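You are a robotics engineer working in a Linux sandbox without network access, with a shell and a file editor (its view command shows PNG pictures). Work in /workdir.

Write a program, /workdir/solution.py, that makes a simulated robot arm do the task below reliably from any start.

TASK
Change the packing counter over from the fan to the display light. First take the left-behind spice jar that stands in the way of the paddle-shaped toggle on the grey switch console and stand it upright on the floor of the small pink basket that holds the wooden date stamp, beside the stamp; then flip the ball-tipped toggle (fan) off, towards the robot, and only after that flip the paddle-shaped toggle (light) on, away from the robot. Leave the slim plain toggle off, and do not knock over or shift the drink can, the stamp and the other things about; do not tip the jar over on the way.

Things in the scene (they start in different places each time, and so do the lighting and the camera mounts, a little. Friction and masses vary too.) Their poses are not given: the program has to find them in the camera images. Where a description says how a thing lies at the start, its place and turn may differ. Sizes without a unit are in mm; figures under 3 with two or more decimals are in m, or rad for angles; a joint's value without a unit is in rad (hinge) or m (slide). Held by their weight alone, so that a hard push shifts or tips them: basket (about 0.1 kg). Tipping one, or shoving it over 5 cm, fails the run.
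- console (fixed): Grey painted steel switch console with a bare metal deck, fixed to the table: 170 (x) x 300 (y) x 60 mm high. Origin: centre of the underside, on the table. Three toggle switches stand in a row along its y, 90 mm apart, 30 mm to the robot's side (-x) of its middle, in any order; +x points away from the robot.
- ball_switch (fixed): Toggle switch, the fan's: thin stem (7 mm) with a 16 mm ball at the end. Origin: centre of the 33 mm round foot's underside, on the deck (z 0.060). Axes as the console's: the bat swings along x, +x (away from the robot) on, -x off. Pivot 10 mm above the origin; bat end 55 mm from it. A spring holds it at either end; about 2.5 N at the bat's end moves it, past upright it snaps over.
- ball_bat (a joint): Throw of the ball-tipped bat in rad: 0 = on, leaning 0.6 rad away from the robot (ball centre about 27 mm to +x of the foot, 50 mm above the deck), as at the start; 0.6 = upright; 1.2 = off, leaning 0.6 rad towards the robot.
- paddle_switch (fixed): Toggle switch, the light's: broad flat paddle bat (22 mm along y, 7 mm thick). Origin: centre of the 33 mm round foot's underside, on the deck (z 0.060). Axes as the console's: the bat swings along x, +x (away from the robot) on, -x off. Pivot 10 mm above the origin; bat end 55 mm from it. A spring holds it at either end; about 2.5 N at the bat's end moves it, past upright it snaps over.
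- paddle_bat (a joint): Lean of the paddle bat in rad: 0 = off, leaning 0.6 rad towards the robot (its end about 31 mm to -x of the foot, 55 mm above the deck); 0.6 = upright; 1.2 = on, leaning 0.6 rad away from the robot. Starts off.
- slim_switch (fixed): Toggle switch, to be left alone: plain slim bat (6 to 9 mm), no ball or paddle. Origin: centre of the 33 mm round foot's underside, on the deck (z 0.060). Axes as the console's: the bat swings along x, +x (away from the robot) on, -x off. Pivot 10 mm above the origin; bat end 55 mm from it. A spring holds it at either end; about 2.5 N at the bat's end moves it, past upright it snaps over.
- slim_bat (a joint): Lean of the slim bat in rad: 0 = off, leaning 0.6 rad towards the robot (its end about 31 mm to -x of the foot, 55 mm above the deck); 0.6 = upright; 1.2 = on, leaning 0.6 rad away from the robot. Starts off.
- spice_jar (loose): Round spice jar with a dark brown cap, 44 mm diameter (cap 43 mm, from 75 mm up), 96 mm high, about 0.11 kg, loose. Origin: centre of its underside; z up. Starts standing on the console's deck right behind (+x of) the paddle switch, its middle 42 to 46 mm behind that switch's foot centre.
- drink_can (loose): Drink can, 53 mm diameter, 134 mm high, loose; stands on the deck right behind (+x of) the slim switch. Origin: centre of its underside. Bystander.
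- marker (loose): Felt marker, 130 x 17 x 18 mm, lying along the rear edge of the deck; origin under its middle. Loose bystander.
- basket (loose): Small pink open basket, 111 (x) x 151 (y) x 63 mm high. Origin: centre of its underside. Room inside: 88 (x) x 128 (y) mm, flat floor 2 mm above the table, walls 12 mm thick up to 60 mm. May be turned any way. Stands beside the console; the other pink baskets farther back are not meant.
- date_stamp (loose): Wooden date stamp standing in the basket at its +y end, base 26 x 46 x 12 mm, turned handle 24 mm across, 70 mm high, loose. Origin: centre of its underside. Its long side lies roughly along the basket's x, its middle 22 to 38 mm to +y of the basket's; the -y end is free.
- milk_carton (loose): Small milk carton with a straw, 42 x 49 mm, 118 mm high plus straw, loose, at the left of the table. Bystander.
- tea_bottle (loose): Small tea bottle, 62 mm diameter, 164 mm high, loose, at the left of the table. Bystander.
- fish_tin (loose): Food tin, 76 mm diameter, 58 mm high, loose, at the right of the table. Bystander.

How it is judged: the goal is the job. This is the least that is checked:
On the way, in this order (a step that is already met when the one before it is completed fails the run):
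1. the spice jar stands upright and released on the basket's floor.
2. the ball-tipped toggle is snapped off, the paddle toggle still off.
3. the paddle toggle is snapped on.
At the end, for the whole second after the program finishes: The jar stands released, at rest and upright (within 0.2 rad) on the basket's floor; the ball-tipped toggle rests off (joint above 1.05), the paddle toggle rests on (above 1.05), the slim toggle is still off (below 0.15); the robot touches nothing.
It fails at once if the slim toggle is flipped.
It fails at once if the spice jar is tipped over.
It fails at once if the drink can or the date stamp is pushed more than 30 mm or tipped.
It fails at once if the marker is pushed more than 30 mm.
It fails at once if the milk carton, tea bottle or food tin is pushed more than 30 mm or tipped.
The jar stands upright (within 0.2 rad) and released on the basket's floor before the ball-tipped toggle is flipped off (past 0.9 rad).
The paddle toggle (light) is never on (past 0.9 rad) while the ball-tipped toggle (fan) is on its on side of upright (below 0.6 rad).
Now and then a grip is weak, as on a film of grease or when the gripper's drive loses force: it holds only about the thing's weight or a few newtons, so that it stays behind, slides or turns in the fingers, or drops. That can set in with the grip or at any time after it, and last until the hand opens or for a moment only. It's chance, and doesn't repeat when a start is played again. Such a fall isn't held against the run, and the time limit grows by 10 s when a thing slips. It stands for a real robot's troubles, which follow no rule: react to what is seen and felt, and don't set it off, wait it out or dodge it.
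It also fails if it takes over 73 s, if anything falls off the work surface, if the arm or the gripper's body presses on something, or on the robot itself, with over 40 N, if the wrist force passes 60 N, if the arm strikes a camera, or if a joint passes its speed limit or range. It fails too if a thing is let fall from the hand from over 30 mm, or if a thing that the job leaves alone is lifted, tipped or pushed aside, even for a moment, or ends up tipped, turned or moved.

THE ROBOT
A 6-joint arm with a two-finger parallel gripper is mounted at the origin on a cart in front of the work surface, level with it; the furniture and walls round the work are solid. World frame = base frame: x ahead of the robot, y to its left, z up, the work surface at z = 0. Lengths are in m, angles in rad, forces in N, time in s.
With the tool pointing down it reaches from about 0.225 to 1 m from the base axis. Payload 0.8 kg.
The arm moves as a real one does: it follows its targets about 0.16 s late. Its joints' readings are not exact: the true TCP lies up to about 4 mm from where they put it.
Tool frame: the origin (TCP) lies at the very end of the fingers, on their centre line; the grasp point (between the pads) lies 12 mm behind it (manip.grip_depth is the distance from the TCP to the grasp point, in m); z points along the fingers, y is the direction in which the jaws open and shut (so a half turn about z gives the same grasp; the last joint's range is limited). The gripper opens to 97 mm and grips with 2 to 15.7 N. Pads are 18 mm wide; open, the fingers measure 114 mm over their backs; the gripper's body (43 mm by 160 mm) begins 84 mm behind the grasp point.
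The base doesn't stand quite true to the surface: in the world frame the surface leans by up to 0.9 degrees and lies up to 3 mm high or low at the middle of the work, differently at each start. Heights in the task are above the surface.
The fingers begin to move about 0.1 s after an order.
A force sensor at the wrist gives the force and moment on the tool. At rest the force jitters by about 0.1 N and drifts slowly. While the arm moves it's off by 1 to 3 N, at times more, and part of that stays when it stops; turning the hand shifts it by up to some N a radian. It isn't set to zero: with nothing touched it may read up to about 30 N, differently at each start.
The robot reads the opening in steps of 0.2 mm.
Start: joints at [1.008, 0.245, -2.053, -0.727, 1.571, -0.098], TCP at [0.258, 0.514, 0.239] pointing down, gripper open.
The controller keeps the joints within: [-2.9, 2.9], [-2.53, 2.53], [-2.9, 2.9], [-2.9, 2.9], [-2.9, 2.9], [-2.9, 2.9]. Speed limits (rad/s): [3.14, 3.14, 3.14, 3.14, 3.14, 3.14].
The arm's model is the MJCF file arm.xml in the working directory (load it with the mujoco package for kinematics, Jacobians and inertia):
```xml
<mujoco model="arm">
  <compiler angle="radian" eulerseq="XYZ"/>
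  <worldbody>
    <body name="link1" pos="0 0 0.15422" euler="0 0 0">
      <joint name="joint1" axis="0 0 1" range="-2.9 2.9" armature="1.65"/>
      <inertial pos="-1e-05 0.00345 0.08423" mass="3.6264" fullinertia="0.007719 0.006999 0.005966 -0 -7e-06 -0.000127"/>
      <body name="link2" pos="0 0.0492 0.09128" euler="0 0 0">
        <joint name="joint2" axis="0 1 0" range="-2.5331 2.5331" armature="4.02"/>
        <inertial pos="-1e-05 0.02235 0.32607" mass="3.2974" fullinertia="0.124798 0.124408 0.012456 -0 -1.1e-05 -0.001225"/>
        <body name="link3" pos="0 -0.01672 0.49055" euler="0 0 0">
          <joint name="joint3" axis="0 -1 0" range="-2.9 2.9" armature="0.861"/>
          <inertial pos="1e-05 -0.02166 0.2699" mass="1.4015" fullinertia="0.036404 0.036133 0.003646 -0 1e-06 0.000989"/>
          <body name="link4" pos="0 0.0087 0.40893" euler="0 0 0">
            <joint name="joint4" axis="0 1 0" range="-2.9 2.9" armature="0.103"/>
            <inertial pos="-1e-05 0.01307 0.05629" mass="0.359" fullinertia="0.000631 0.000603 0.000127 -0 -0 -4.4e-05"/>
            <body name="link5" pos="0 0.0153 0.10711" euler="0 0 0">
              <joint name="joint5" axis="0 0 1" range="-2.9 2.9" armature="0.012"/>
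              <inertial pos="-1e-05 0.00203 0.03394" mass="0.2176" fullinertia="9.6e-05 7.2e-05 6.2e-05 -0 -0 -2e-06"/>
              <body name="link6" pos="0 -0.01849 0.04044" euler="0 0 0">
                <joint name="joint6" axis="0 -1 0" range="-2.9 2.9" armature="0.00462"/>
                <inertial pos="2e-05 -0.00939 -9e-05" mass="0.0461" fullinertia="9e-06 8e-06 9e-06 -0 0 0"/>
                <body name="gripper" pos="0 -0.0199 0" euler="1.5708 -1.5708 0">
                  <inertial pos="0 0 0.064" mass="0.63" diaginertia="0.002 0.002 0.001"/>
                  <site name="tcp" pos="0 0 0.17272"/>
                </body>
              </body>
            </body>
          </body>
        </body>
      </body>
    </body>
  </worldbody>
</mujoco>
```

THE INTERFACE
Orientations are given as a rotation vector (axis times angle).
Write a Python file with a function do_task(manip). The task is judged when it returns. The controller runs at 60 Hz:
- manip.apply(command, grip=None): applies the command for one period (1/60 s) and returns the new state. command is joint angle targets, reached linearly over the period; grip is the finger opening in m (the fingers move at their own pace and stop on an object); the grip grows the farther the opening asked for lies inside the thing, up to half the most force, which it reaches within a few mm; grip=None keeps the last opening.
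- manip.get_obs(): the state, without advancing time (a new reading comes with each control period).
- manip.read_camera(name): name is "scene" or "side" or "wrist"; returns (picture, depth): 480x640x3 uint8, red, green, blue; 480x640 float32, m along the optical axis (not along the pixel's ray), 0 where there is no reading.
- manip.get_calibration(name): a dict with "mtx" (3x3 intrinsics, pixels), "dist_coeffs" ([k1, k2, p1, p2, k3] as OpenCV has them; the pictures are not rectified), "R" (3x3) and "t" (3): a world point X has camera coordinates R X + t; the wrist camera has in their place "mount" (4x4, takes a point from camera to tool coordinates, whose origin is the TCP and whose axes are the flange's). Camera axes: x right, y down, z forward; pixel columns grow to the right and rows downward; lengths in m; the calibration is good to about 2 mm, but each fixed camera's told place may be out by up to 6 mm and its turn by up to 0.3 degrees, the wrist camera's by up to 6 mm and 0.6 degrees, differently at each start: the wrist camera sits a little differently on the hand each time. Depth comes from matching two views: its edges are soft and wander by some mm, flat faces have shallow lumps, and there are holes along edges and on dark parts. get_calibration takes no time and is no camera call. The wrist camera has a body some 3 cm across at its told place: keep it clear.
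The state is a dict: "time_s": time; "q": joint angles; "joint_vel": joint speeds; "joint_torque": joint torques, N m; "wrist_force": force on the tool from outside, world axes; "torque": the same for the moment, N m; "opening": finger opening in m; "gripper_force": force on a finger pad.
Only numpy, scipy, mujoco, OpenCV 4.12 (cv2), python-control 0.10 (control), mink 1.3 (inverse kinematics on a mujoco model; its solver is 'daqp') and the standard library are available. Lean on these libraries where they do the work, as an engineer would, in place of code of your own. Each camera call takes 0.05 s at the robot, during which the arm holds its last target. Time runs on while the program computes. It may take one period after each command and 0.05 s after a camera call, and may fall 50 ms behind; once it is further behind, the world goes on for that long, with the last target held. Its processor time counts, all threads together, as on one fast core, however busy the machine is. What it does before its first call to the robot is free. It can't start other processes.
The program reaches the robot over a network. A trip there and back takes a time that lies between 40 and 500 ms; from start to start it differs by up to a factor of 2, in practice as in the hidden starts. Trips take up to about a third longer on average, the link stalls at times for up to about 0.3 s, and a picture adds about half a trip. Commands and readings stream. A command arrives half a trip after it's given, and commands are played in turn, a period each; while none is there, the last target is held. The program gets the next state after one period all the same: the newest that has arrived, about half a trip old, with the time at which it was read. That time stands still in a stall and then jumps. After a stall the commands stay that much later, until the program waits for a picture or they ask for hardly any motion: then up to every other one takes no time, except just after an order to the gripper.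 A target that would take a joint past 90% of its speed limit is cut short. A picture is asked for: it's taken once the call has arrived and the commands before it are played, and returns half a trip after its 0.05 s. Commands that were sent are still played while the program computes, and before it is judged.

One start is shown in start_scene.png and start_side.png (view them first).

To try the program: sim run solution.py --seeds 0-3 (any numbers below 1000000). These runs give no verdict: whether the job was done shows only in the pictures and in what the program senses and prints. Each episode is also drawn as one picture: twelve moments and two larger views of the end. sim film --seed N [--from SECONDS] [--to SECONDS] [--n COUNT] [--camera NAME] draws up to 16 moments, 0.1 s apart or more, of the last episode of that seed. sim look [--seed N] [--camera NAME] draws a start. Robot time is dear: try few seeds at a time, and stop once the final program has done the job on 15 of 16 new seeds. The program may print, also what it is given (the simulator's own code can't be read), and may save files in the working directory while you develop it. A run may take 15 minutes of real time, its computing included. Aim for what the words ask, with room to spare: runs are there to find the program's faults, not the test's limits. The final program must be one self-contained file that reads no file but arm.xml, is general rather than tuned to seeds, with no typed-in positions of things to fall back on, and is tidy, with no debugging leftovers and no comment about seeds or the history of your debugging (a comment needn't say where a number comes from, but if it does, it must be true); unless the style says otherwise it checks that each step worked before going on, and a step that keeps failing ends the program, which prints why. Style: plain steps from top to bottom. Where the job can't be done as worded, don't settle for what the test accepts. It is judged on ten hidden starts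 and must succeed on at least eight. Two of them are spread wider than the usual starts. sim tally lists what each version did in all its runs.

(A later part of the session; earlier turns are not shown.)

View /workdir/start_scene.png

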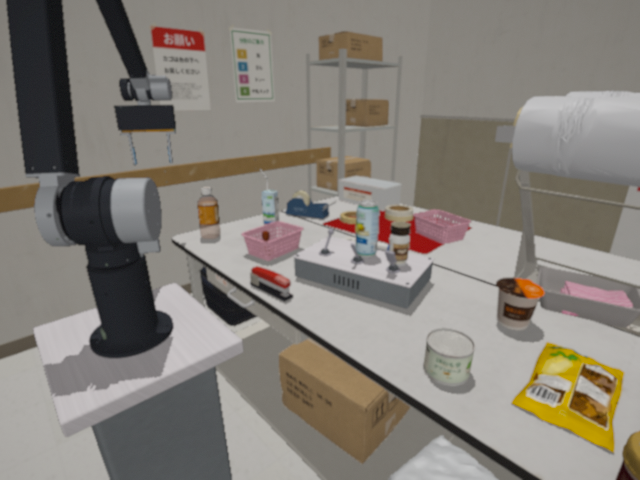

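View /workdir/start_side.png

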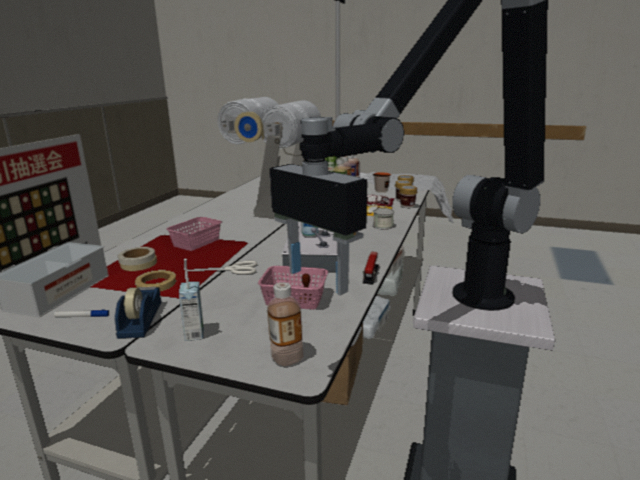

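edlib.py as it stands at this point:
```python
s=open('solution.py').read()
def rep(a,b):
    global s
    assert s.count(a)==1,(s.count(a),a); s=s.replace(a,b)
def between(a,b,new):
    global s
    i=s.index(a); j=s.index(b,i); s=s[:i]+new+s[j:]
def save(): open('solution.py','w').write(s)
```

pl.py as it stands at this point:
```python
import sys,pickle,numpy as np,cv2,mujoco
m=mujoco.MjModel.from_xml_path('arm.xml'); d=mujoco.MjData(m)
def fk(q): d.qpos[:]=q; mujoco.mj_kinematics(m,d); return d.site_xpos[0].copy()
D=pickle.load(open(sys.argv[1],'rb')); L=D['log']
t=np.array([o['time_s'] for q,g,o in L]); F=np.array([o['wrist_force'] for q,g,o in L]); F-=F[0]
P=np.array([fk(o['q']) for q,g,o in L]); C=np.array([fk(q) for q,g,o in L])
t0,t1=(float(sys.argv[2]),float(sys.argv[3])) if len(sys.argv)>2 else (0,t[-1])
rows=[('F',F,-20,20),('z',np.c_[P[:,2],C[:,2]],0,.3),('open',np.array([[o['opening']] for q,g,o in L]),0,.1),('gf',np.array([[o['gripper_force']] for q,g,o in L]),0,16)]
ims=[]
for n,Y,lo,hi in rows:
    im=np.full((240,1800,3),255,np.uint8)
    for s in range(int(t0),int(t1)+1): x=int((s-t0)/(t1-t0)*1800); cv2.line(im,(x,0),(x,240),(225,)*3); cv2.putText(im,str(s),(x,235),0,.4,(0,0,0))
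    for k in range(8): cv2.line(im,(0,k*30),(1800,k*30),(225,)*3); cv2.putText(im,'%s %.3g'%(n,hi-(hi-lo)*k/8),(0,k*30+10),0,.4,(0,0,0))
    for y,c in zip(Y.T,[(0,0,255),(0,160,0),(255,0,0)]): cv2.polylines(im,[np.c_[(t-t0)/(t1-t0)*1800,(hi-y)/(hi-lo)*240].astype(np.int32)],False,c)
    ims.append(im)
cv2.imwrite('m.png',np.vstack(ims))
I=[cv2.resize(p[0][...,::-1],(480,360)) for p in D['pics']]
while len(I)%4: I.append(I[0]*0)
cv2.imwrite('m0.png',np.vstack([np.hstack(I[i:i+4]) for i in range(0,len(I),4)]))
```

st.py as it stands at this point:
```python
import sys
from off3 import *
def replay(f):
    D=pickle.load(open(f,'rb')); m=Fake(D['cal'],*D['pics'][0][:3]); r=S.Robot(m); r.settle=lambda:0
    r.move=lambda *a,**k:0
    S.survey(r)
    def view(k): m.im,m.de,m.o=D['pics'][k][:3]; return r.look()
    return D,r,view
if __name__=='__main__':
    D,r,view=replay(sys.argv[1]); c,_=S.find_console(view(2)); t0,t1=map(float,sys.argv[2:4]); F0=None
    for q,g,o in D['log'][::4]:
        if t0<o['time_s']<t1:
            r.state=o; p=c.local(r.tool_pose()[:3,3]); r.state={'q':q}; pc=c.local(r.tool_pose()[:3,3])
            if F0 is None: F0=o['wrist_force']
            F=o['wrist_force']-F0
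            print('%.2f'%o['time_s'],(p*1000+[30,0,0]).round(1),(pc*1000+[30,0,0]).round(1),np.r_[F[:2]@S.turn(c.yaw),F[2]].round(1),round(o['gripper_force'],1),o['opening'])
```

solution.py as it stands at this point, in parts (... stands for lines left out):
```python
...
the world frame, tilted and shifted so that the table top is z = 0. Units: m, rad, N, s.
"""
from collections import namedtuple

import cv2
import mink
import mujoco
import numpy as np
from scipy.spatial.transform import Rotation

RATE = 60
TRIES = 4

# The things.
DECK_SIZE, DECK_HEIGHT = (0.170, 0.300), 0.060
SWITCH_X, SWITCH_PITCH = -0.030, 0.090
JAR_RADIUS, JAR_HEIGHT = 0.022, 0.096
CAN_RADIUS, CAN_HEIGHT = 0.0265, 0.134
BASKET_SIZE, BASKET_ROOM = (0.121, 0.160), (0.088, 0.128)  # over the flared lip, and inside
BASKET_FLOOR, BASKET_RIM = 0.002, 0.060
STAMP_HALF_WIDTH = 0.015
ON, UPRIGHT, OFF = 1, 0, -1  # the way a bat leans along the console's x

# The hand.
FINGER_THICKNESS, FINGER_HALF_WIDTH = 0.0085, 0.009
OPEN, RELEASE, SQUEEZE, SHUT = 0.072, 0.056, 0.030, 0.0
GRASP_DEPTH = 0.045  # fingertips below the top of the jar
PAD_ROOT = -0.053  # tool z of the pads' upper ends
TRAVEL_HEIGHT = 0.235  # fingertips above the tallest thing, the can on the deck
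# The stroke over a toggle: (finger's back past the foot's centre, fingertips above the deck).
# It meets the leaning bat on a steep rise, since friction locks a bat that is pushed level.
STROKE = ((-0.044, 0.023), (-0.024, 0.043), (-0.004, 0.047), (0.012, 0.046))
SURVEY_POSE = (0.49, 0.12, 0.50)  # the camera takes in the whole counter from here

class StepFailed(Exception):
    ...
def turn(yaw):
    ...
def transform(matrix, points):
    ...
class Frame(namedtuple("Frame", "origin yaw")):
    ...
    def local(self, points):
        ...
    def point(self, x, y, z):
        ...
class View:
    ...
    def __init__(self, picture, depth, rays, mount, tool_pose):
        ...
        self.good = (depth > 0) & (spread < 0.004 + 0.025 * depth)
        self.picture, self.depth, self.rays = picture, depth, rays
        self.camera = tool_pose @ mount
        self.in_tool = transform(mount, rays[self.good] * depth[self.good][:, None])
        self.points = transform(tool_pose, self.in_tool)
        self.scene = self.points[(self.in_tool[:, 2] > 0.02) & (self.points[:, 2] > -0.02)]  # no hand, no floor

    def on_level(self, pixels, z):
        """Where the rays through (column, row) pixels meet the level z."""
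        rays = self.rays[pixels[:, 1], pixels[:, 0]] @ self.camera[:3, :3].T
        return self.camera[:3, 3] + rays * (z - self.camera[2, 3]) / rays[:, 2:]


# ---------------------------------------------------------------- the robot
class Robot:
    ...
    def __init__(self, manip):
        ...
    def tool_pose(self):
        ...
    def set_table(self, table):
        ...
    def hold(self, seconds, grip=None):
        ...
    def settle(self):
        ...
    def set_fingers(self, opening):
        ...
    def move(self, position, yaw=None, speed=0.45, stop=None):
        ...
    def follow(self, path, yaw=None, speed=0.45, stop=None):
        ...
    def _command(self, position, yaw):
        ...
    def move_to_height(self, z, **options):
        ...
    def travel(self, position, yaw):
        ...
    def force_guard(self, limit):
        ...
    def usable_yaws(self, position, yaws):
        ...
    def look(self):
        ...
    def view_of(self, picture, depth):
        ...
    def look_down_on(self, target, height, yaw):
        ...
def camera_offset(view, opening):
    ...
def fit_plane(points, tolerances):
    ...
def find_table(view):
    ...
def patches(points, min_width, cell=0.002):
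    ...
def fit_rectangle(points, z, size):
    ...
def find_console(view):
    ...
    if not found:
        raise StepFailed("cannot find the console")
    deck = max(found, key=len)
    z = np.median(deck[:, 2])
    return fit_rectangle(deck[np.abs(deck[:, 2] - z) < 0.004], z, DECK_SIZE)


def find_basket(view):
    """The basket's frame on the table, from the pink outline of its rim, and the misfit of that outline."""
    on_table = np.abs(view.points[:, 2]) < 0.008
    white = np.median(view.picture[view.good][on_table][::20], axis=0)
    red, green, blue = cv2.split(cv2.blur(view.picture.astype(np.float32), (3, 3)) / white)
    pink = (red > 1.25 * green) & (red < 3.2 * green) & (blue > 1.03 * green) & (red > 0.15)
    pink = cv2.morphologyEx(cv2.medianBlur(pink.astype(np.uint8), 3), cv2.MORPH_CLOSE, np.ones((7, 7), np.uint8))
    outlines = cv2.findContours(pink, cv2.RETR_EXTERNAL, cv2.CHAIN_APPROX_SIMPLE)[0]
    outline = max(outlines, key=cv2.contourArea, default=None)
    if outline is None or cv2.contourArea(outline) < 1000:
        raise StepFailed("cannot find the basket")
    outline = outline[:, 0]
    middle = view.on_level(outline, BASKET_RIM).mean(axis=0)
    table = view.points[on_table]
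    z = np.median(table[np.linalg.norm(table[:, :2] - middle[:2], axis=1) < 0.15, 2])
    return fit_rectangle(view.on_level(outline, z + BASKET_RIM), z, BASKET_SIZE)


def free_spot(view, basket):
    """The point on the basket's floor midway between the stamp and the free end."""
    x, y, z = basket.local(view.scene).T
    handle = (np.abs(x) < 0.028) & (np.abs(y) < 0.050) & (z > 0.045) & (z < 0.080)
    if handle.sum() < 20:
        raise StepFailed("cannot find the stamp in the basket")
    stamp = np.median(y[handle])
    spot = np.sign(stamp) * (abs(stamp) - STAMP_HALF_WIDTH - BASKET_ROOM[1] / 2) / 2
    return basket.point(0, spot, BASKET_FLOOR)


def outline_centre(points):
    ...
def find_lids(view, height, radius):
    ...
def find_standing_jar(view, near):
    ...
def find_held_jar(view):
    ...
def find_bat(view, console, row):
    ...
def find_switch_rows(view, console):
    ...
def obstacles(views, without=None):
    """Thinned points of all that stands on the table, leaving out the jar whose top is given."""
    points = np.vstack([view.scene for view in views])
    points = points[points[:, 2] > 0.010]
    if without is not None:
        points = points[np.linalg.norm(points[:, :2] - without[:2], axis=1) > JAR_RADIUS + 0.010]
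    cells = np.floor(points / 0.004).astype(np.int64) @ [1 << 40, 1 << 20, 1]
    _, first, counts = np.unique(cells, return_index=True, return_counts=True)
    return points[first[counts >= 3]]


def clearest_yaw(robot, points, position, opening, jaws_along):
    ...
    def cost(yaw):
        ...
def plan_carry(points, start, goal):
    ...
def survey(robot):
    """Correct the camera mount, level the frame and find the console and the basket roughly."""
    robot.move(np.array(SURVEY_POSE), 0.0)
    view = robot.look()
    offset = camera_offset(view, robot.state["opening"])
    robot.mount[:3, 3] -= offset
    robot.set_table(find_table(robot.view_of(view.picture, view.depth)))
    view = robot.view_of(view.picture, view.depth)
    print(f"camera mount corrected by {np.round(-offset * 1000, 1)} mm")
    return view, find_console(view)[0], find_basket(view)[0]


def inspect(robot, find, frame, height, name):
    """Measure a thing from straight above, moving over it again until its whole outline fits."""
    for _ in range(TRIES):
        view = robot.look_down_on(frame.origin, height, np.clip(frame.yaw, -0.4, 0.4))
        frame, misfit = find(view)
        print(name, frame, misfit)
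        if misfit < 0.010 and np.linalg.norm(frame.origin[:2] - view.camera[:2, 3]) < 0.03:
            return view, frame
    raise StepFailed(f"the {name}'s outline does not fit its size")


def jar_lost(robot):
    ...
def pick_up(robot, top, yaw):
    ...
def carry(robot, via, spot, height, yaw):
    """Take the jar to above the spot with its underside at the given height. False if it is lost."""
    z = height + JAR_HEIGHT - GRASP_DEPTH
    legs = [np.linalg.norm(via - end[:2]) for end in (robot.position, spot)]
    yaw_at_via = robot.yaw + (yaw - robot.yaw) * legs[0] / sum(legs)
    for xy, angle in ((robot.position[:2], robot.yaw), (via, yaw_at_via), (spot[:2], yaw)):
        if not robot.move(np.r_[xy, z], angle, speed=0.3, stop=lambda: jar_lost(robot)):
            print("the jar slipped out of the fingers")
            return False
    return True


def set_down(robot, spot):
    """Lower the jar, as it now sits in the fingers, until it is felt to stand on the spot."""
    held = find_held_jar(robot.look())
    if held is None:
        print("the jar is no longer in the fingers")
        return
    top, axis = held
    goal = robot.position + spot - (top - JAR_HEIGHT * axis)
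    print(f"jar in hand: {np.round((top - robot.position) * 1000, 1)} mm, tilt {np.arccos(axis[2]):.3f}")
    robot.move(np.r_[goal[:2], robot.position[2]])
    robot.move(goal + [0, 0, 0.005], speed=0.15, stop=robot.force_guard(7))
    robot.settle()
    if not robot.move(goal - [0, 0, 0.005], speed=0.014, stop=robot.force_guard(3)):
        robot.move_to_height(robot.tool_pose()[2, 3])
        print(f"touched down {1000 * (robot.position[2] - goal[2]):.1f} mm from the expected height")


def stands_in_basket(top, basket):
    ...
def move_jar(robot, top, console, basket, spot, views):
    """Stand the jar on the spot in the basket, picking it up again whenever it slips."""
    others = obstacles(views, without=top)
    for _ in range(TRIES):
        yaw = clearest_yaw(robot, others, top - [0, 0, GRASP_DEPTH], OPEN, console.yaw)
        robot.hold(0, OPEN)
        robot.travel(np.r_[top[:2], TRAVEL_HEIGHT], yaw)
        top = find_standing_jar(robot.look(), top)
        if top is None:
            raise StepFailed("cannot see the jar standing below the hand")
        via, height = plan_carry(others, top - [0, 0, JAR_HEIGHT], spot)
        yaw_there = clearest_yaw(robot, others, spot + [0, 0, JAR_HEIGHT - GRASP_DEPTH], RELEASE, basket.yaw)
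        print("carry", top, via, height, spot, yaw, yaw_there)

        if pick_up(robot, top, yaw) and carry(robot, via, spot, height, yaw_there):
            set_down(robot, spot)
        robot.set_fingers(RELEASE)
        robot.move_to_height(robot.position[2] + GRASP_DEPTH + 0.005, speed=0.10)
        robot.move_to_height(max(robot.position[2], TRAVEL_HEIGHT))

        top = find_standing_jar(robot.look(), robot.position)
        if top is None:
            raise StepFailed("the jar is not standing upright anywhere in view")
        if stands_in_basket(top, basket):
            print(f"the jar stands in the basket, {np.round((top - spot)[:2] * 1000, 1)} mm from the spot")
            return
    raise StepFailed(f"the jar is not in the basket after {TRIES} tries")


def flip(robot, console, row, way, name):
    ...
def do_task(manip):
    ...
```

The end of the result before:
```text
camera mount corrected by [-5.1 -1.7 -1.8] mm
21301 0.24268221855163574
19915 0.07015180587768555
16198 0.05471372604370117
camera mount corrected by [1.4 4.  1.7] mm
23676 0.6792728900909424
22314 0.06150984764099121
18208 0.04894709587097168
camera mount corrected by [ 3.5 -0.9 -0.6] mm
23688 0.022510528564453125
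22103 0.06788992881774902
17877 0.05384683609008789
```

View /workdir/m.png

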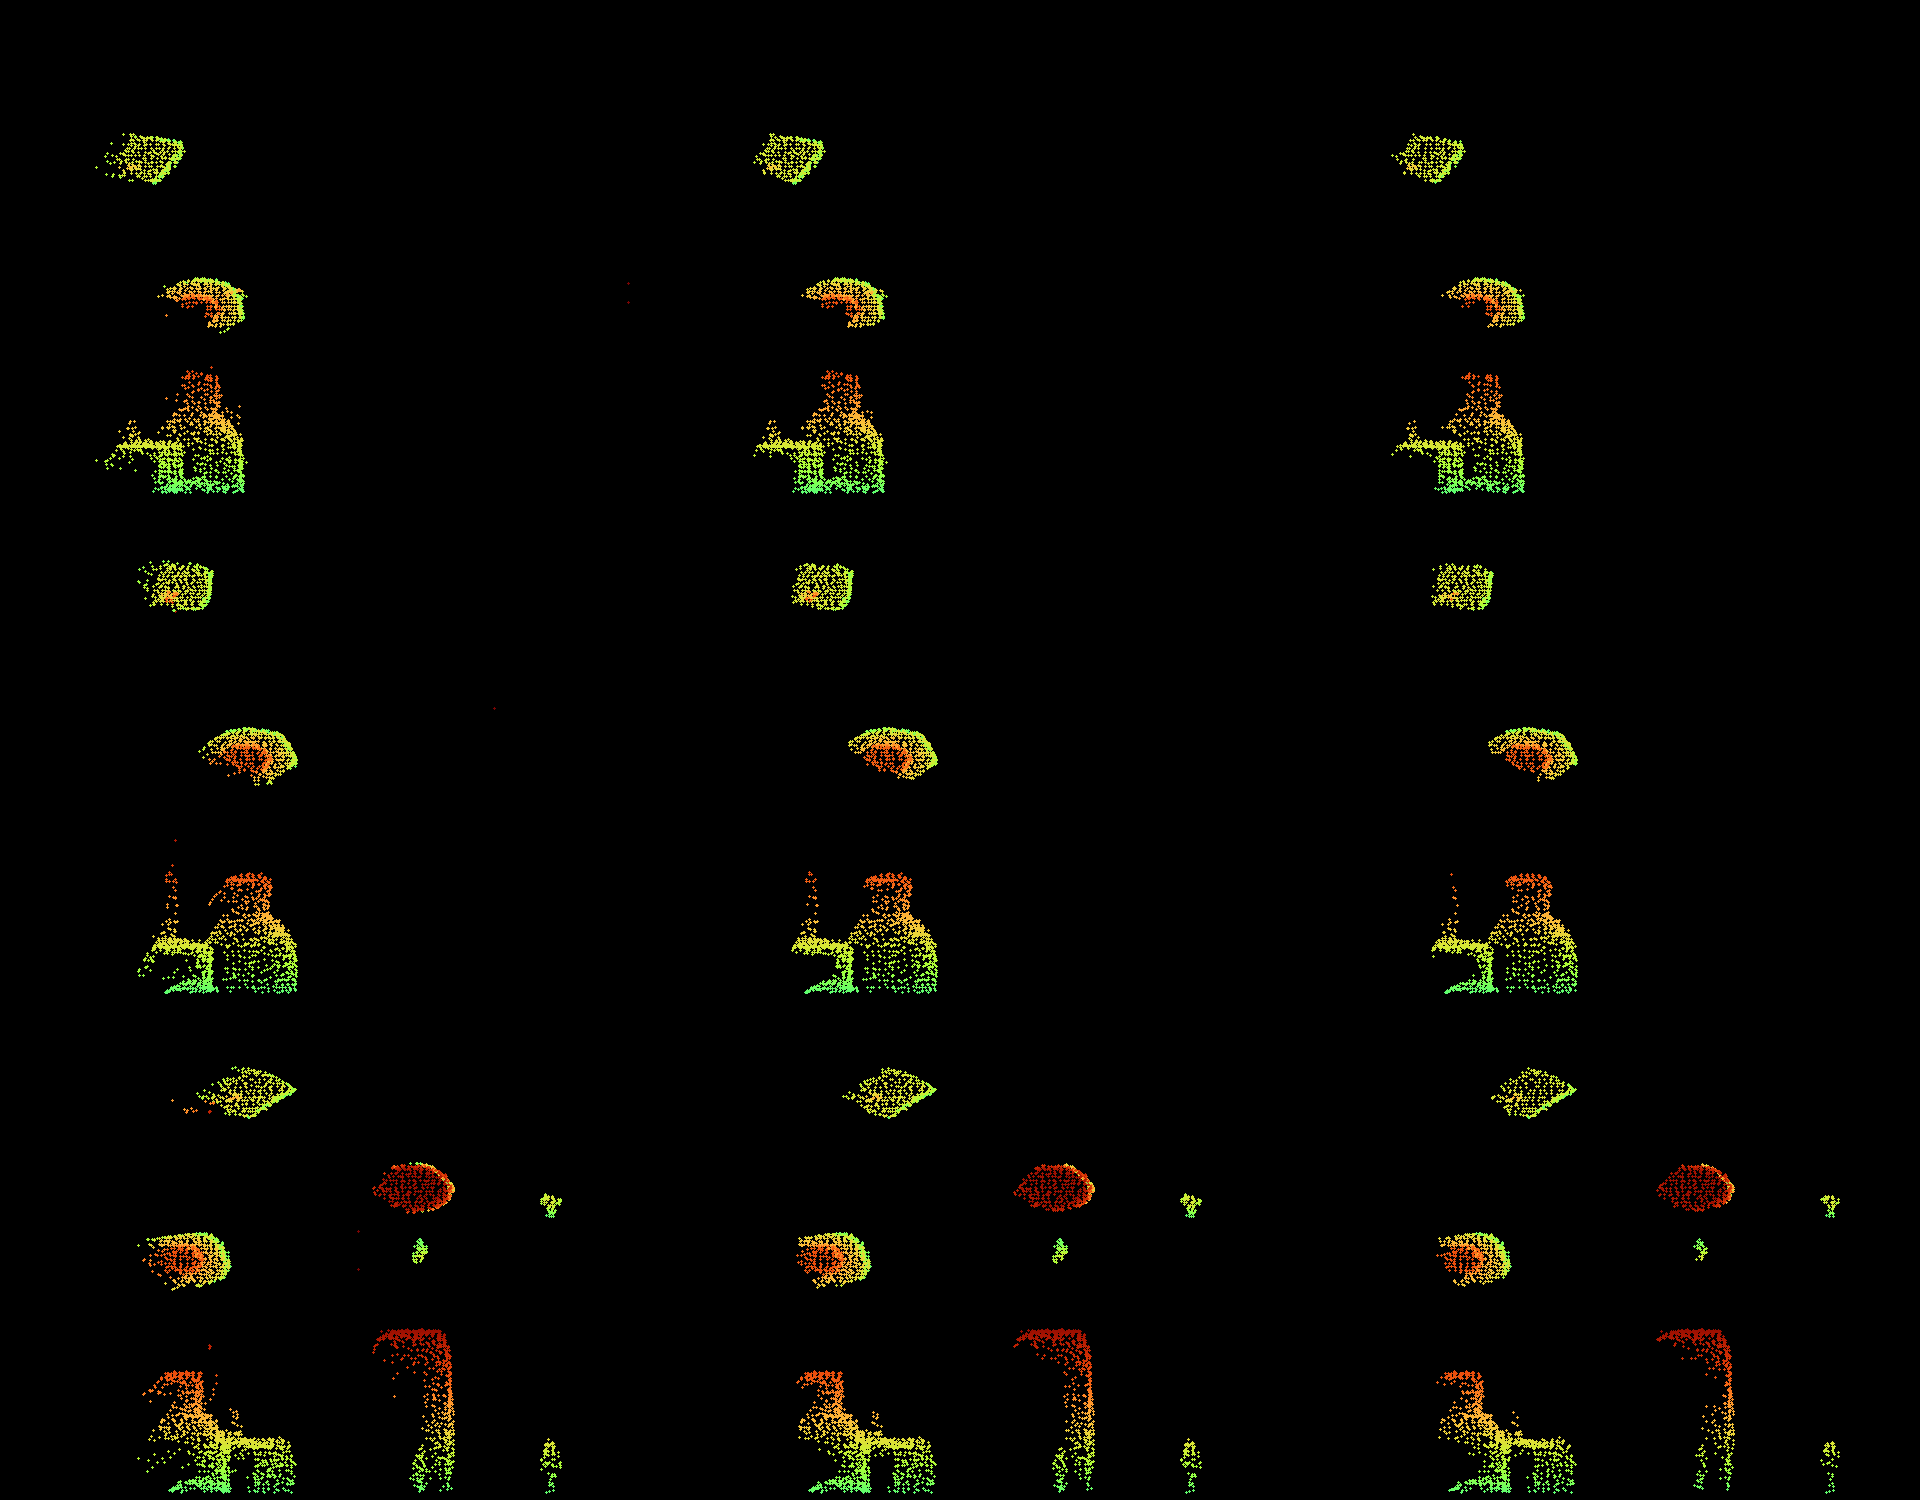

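```bash
cd /workdir; cat > ed.py <<'E'
from edlib import *
rep('from scipy.spatial.transform','from scipy.spatial import KDTree\nfrom scipy.spatial.transform')
rep('''    return points[first[counts >= 3]]
''','''    points = points[first[counts >= 2]]
    fourth_neighbour = KDTree(points).query(points, k=5, distance_upper_bound=0.008)[0][:, -1]
    return points[np.isfinite(fourth_neighbour)]
''')
rep('> JAR_RADIUS + 0.010]','> JAR_RADIUS + 0.014]')
rep('PAD_ROOT = -0.053','PAD_ROOT = -0.052')
rep('        print(name, frame, misfit)\n','')
rep('        print("carry", top, via, height, spot, yaw, yaw_there)\n','        print(f"carrying the jar {1000 * height:.0f} mm above the table")\n')
rep('goal + [0, 0, 0.005], speed=0.15','goal + [0, 0, 0.004], speed=0.15')
rep('goal - [0, 0, 0.005], speed=0.014','goal - [0, 0, 0.010], speed=0.014')
rep('speed=0.3, stop=lambda','speed=0.25, stop=lambda')
save()
E
python ed.py; cat solution.py devtail.py > dev.py; sim run dev.py --seeds 10-17 | grep -v drawn
```

```text
seed 10: ran (44.87 s, 1.07 s of it while the program computed)
  peaks (forces smoothed over 0.04 s; joint_speed as a share of its limit): {'wrist_N': 12.35, 'joint_speed': 0.59}
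  printed:
    camera mount corrected by [ 2.4  3.5 -1.2] mm
    carrying the jar 104 mm above the table
    jar in hand: [ 0.1  0.2 40.3] mm, tilt 0.006
    touched down -1.1 mm from the expected height
    the jar stands in the basket, [ 0.5 -0.7] mm from the spot
    the fan toggle is off
    the light toggle is on
    done
    data/r_1799216705906.pkl [2.9, 5.6, 8.5, 10.8, 14.4, 20.0, 25.2, 27.9, 33.8, 37.4, 43.3]
seed 11: ran (39.23 s, 1.25 s of it while the program computed)
  peaks (forces smoothed over 0.04 s; joint_speed as a share of its limit): {'wrist_N': 12.49, 'joint_speed': 0.75}
  printed:
    camera mount corrected by [ 4.1 -1.6 -1.4] mm
    carrying the jar 105 mm above the table
    jar in hand: [ 0.2 -0.1 45.4] mm, tilt 0.003
    touched down 1.5 mm from the expected height
    the jar stands in the basket, [ 0.  -2.1] mm from the spot
    the fan toggle is off
    the light toggle is on
    done
    data/r_1799216700572.pkl [2.9, 5.4, 7.7, 9.9, 13.4, 16.9, 22.0, 24.3, 30.1, 31.6, 37.8]
seed 12: ran (38.97 s, 1.08 s of it while the program computed)
  peaks (forces smoothed over 0.04 s; joint_speed as a share of its limit): {'wrist_N': 13.09, 'joint_speed': 0.56}
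  printed:
    camera mount corrected by [-2.5  0.3  5. ] mm
    carrying the jar 107 mm above the table
    jar in hand: [-0.1 -0.2 45. ] mm, tilt 0.011
    touched down 0.9 mm from the expected height
    the jar stands in the basket, [0.2 2.9] mm from the spot
    the fan toggle is off
    the light toggle is on
    done
    data/r_1799216700692.pkl [2.8, 4.7, 6.6, 8.8, 12.5, 16.6, 21.8, 23.8, 29.8, 31.3, 37.5]
seed 13: ran (40.04 s, 1.26 s of it while the program computed)
  peaks (forces smoothed over 0.04 s; joint_speed as a share of its limit): {'wrist_N': 13.51, 'joint_speed': 0.6}
  printed:
    camera mount corrected by [-0.8 -3.1  4.6] mm
    carrying the jar 106 mm above the table
    jar in hand: [ 0.1 -1.  44.4] mm, tilt 0.007
    touched down -1.3 mm from the expected height
    the jar stands in the basket, [1.8 2.6] mm from the spot
    the fan toggle is off
    the light toggle is on
    done
    data/r_1799216699337.pkl [2.7, 4.6, 6.5, 9.0, 12.7, 16.9, 22.4, 24.8, 30.8, 32.1, 38.4]
seed 14: ran (37.56 s, 1.02 s of it while the program computed)
  peaks (forces smoothed over 0.04 s; joint_speed as a share of its limit): {'wrist_N': 12.76, 'joint_speed': 0.62}
  printed:
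    camera mount corrected by [ 1.5 -1.6  2.8] mm
    carrying the jar 113 mm above the table
    jar in hand: [ 0.2 -0.4 40.7] mm, tilt 0.005
    touched down -1.2 mm from the expected height
    the jar stands in the basket, [1.8 1.3] mm from the spot
    the fan toggle is off
    the light toggle is on
    done
    data/r_1799216772900.pkl [2.6, 4.4, 6.3, 8.7, 12.3, 15.4, 20.8, 22.5, 28.6, 30.1, 36.1]
seed 15: ran (7.07 s, 0.51 s of it while the program computed)
  peaks (forces smoothed over 0.04 s; joint_speed as a share of its limit): {'wrist_N': 0.76, 'joint_speed': 0.25}
  printed:
    camera mount corrected by [-1.6  5.1  5.6] mm
    stopped: cannot find the basket
    data/r_1799216718465.pkl [2.5, 4.8, 5.7]
seed 16: ran (38.99 s, 1.27 s of it while the program computed)
  peaks (forces smoothed over 0.04 s; joint_speed as a share of its limit): {'wrist_N': 9.72, 'joint_speed': 0.52}
  printed:
    camera mount corrected by [2.4 1.  4.4] mm
    carrying the jar 99 mm above the table
    jar in hand: [-0.5 -0.9 44.8] mm, tilt 0.004
    touched down 0.2 mm from the expected height
    the jar stands in the basket, [0.3 0.1] mm from the spot
    the fan toggle is off
    the light toggle is on
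    done
    data/r_1799216777589.pkl [2.5, 4.5, 6.9, 9.2, 12.8, 16.0, 21.1, 23.7, 29.5, 31.1, 37.4]
seed 17: ran (40.44 s, 1.18 s of it while the program computed)
  peaks (forces smoothed over 0.04 s; joint_speed as a share of its limit): {'wrist_N': 11.1, 'joint_speed': 0.72}
  printed:
    camera mount corrected by [-4.5  0.9  5.6] mm
    carrying the jar 96 mm above the table
    jar in hand: [-0.3  0.4 44.5] mm, tilt 0.010
    touched down -1.6 mm from the expected height
    the jar stands in the basket, [-0.1 -1.4] mm from the spot
    the fan toggle is off
    the light toggle is on
    done
    data/r_1799216781516.pkl [2.8, 5.7, 8.4, 10.6, 14.0, 18.2, 23.5, 25.7, 31.6, 33.0, 39.0]
8 run
```

```bash
cd /workdir; python pl.py data/r_1799216718465.pkl; cp m0.png m1.png; python pl.py data/r_1799216705906.pkl 11 26; cp m.png m2.png;  python pl.py data/r_1799216772900.pkl 10 22; python -c "
import cv2,numpy as np
cv2.imwrite('m.png',np.vstack([cv2.imread('m2.png'),cv2.imread('m.png')]))"
```

View /workdir/m1.png

View /workdir/m.png

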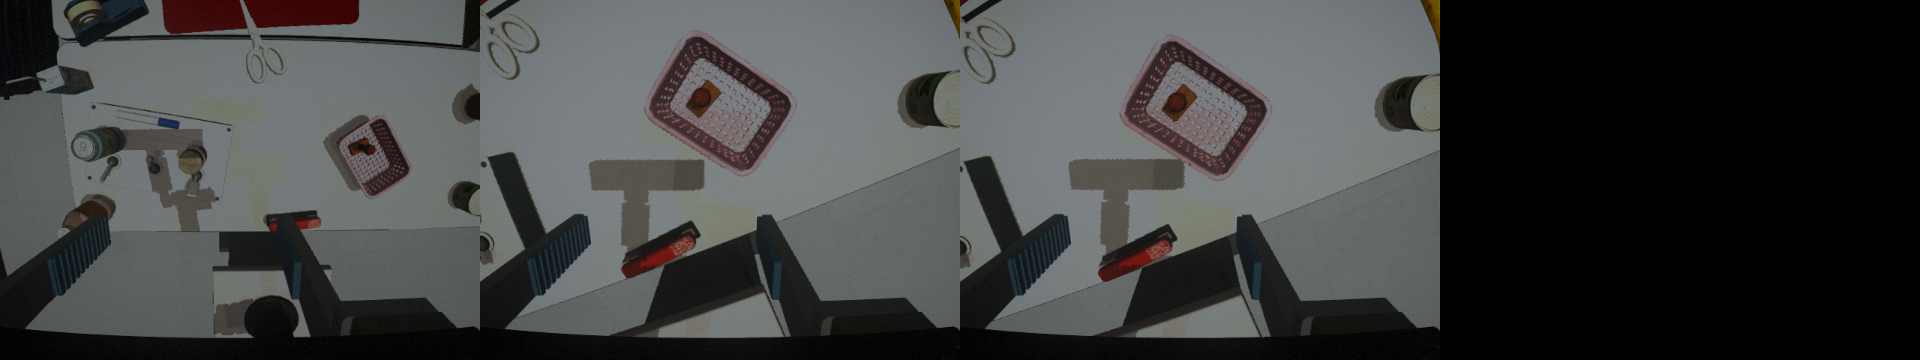

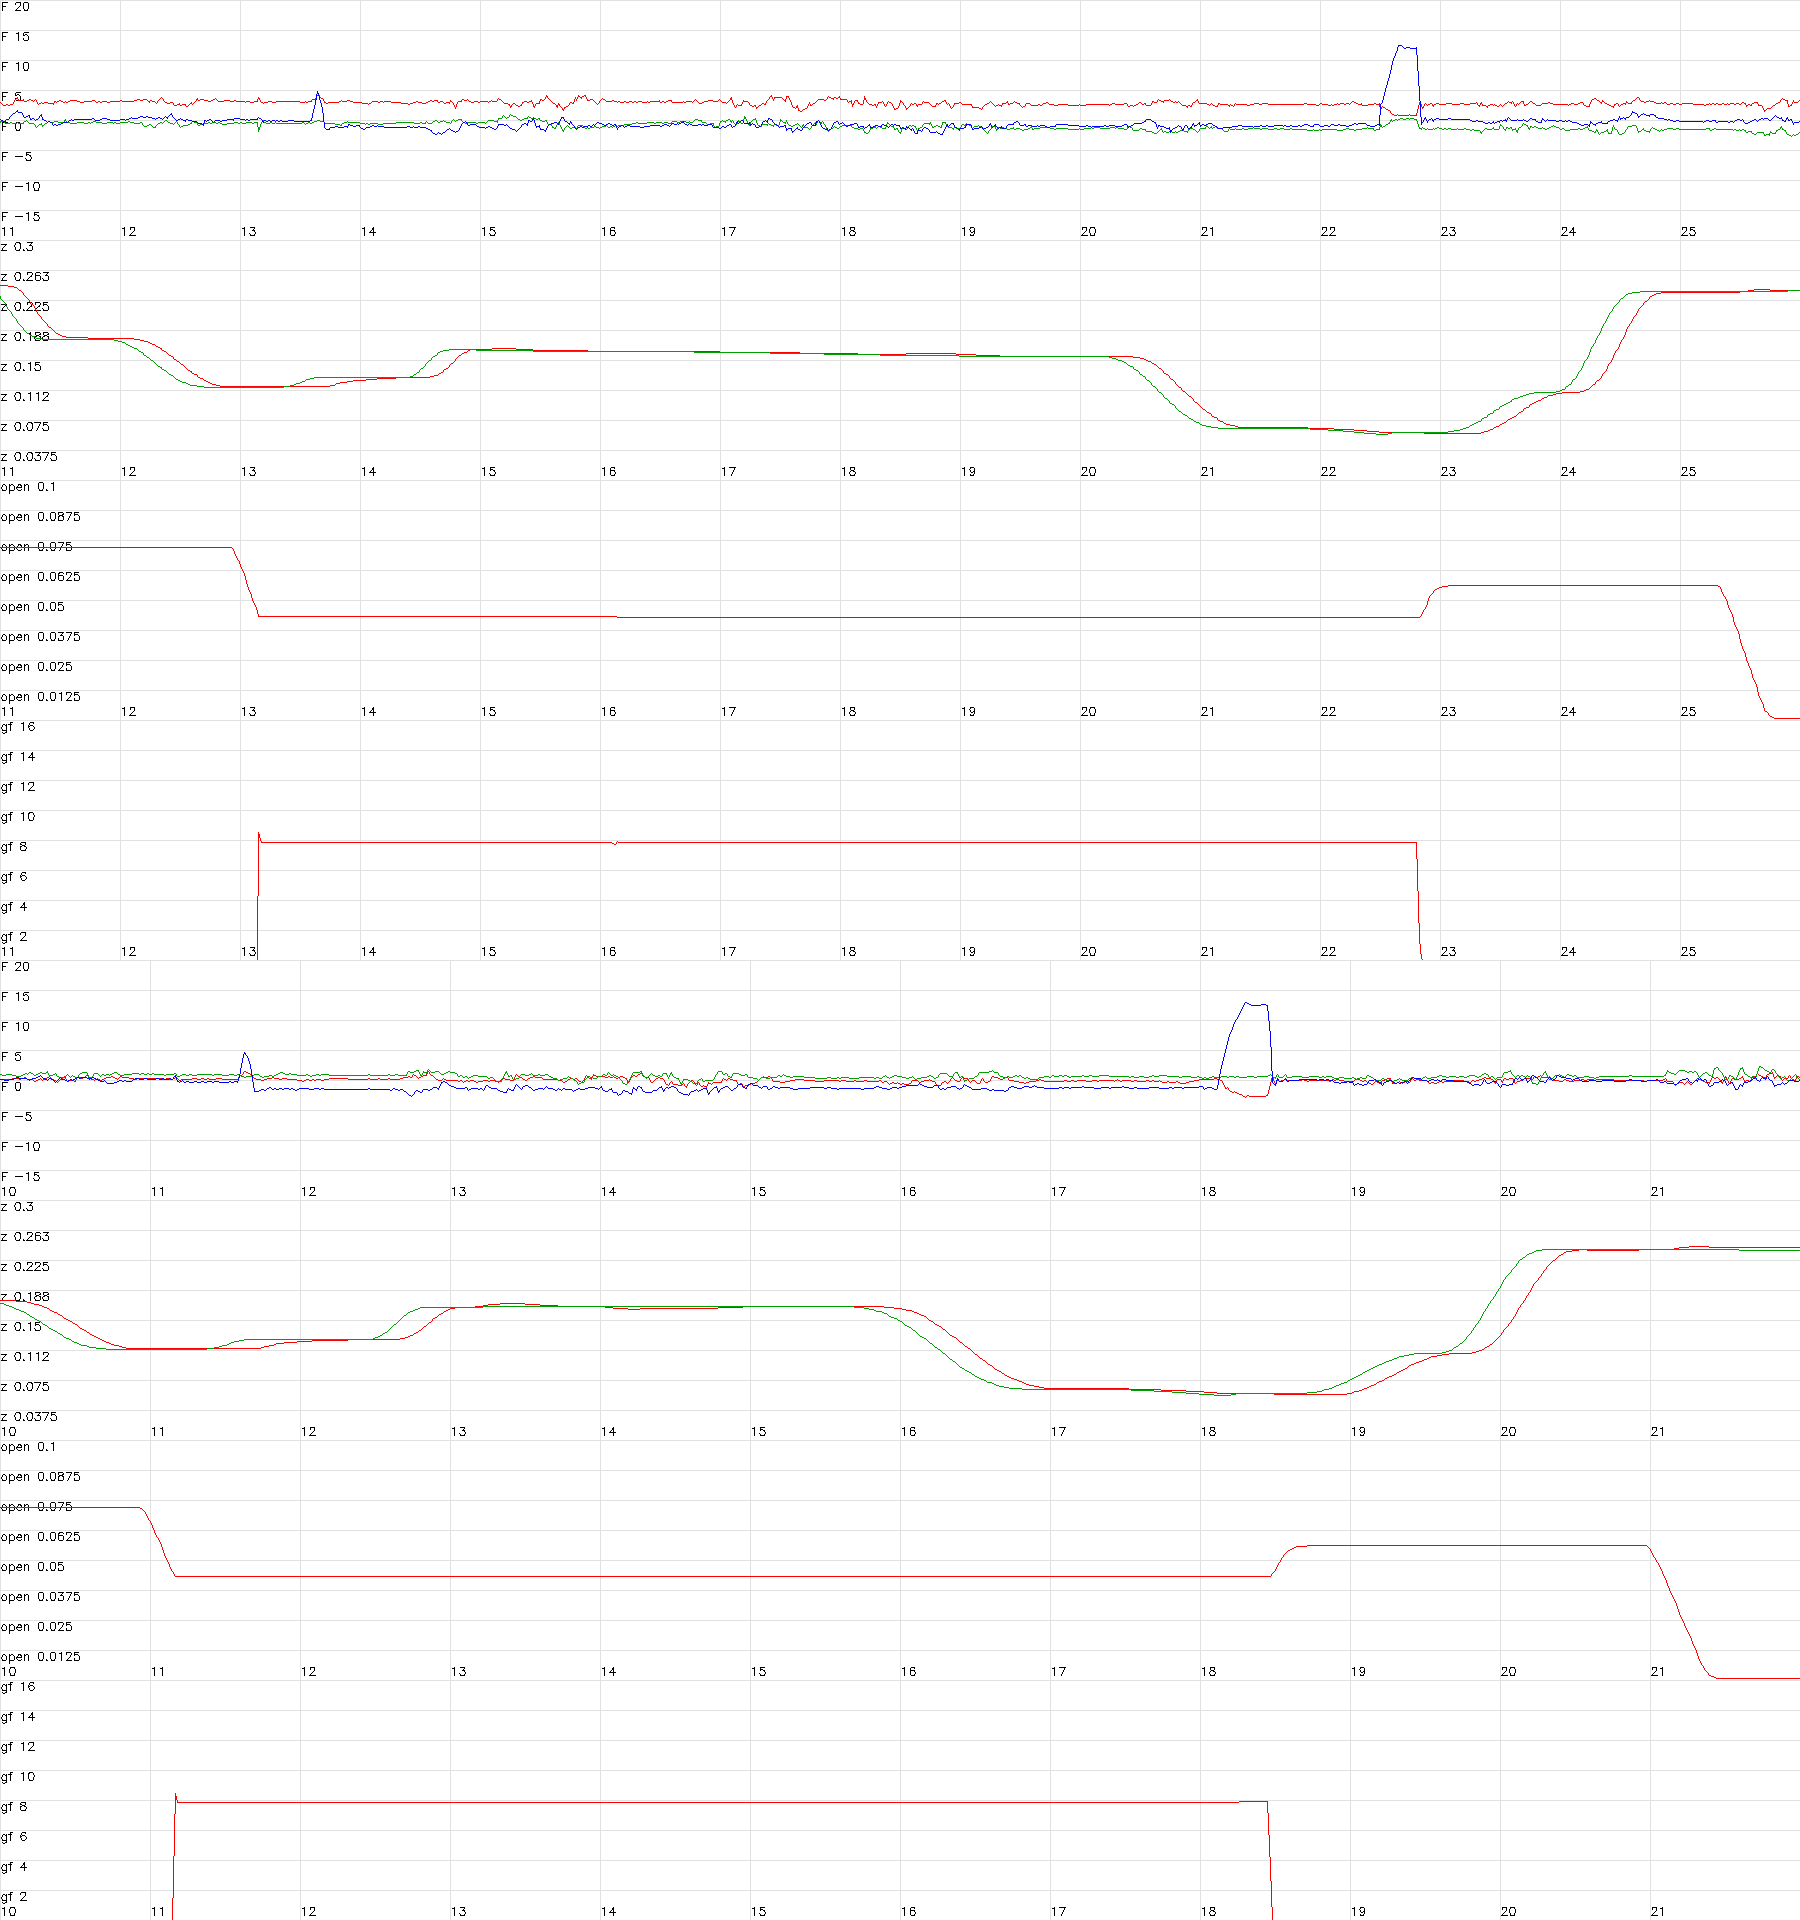

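```bash
cd /workdir; cp solution.py old_colour.py; cat > ed.py <<'E'
from edlib import *
between('def find_basket','def free_spot','''def find_basket(view, near):
    """The frame on the table of the basket-sized ring of walls nearest a point, and its outline's misfit."""
    height = view.scene[:, 2]
    walls = patches(view.scene[(height > 0.030) & (height < 0.070)], 0, cell=0.003)
    found = [fit_rectangle(wall, 0, BASKET_SIZE) for wall in walls]
    found = [(frame, misfit) for frame, misfit in found if misfit < 0.035]
    if not found:
        raise StepFailed("cannot find the basket")
    frame, misfit = min(found, key=lambda item: np.linalg.norm(item[0].origin[:2] - near[:2]))
    x, y, z = frame.local(view.scene).T
    floor = z[(np.abs(x) < 0.1) & (np.abs(y) < 0.12) & (z < 0.008)]
    return Frame(frame.point(0, 0, np.median(floor)), frame.yaw), misfit


''')
between('\n    def on_level','\n\n# ------','')
rep('return view, find_console(view)[0], find_basket(view)[0]','console = find_console(view)[0]\n    return view, console, find_basket(view, console.origin)[0]')
save()
E
python ed.py; cat > off6.py <<'E'
from st import *
import old_colour as O, io, contextlib
for f in sorted(glob.glob('data/r_*')):
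    D=pickle.load(open(f,'rb')); m=Fake(D['cal'],*D['pics'][0][:3]); out=[]
    for M in (S,O):
        r=M.Robot(m); r.settle=lambda:0; r.move=lambda *a,**k:0
        def view(k): m.im,m.de,m.o=D['pics'][k][:3]; return r.look()
        view(0)
        with contextlib.redirect_stdout(io.StringIO()): v,c,b=M.survey(r)
        if M is S:
            b0,e0=S.find_basket(v,c.origin); b1,e1=S.find_basket(view(1),b0.origin)
            H=[]
            for k in (4,5):
                if len(D['pics'])>5: h=S.find_held_jar(view(k)); H.append(h[0][2]-r.tool_pose()[2,3])
        else: bc,ec=O.find_basket(view(1))
    print(f[-10:],'rough',(bc.local(b0.origin)*1e3).round(1),'%.3f %.1f'%(b0.yaw-bc.yaw,e0*1e3),'fine',(bc.local(b1.origin)*1e3).round(1),'%.3f %.1f'%(b1.yaw-bc.yaw,e1*1e3),'col %.1f'%(ec*1e3),np.array(H))
E
python off6.py
```

```text
113220.pkl rough [-7.4 -3.6  1.1] 0.005 7.1 fine [-0.2 -0.1  0.3] 0.009 5.8 col 1.2 [0.0444 0.0444]
118985.pkl rough [-2.1  2.3  2.7] -0.016 7.2 fine [-2.1 -0.5  0.4] 0.000 8.6 col 1.0 [0.0415 0.0415]
290519.pkl rough [-0.5  4.3  1. ] -0.006 3.8 fine [ 0.2 -1.   0.3] -0.006 5.7 col 0.9 [0.041 0.041]
314220.pkl rough [-3.9 -1.5  0.9] -0.003 6.5 fine [-0.1 -0.5  0.4] 0.014 4.1 col 2.1 [0.0461 0.0461]
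318828.pkl rough [0.1 0.4 1.4] -0.001 3.3 fine [ 0.1 -0.4  0.3] -0.009 8.8 col 3.9 [0.0451 0.0452]
325552.pkl rough [ 4.2 -0.9  0.1] -0.008 7.3 fine [0.2 1.5 0.3] -0.000 7.2 col 4.3 [0.038 0.038]
513990.pkl rough [-0.1 -0.7  1.3] 0.011 3.9 fine [-1.1 -1.9  0.3] 0.002 6.0 col 3.8 [0.0434 0.0434]
517147.pkl rough [-4.  -0.2  0.9] -0.007 7.1 fine [-0.3  0.8  0.3] -0.008 5.9 col 2.2 [0.0417 0.0417]
517724.pkl rough [ 2.5 -1.6  0.1] 0.012 5.6 fine [0.3 2.4 0.3] -0.008 5.6 col 4.5 [0.0434 0.0434]
699337.pkl rough [-1.2 -0.1  1.2] 0.001 6.4 fine [ 0.5 -0.5  0.3] -0.013 8.1 col 0.3 [0.0444 0.0444]
700572.pkl rough [-7.2 -3.8  1.1] 0.006 4.1 fine [ 0.4 -2.4  0.4] 0.003 9.8 col 1.6 [0.0454 0.0454]
700692.pkl rough [1.7 3.5 0.7] -0.001 4.1 fine [0.1 0.2 0.3] 0.004 6.2 col 1.1 [0.045 0.045]
Traceback (most recent call last):
  File "/workdir/off6.py", line 9, in <module>
    with contextlib.redirect_stdout(io.StringIO()): v,c,b=M.survey(r)
                                                          ~~~~~~~~^^^
  File "/workdir/solution.py", line 439, in survey
    return view, console, find_basket(view, console.origin)[0]
                          ~~~~~~~~~~~^^^^^^^^^^^^^^^^^^^^^^
  File "/workdir/solution.py", line 284, in find_basket
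    raise StepFailed("cannot find the basket")
solution.StepFailed: cannot find the basket
```

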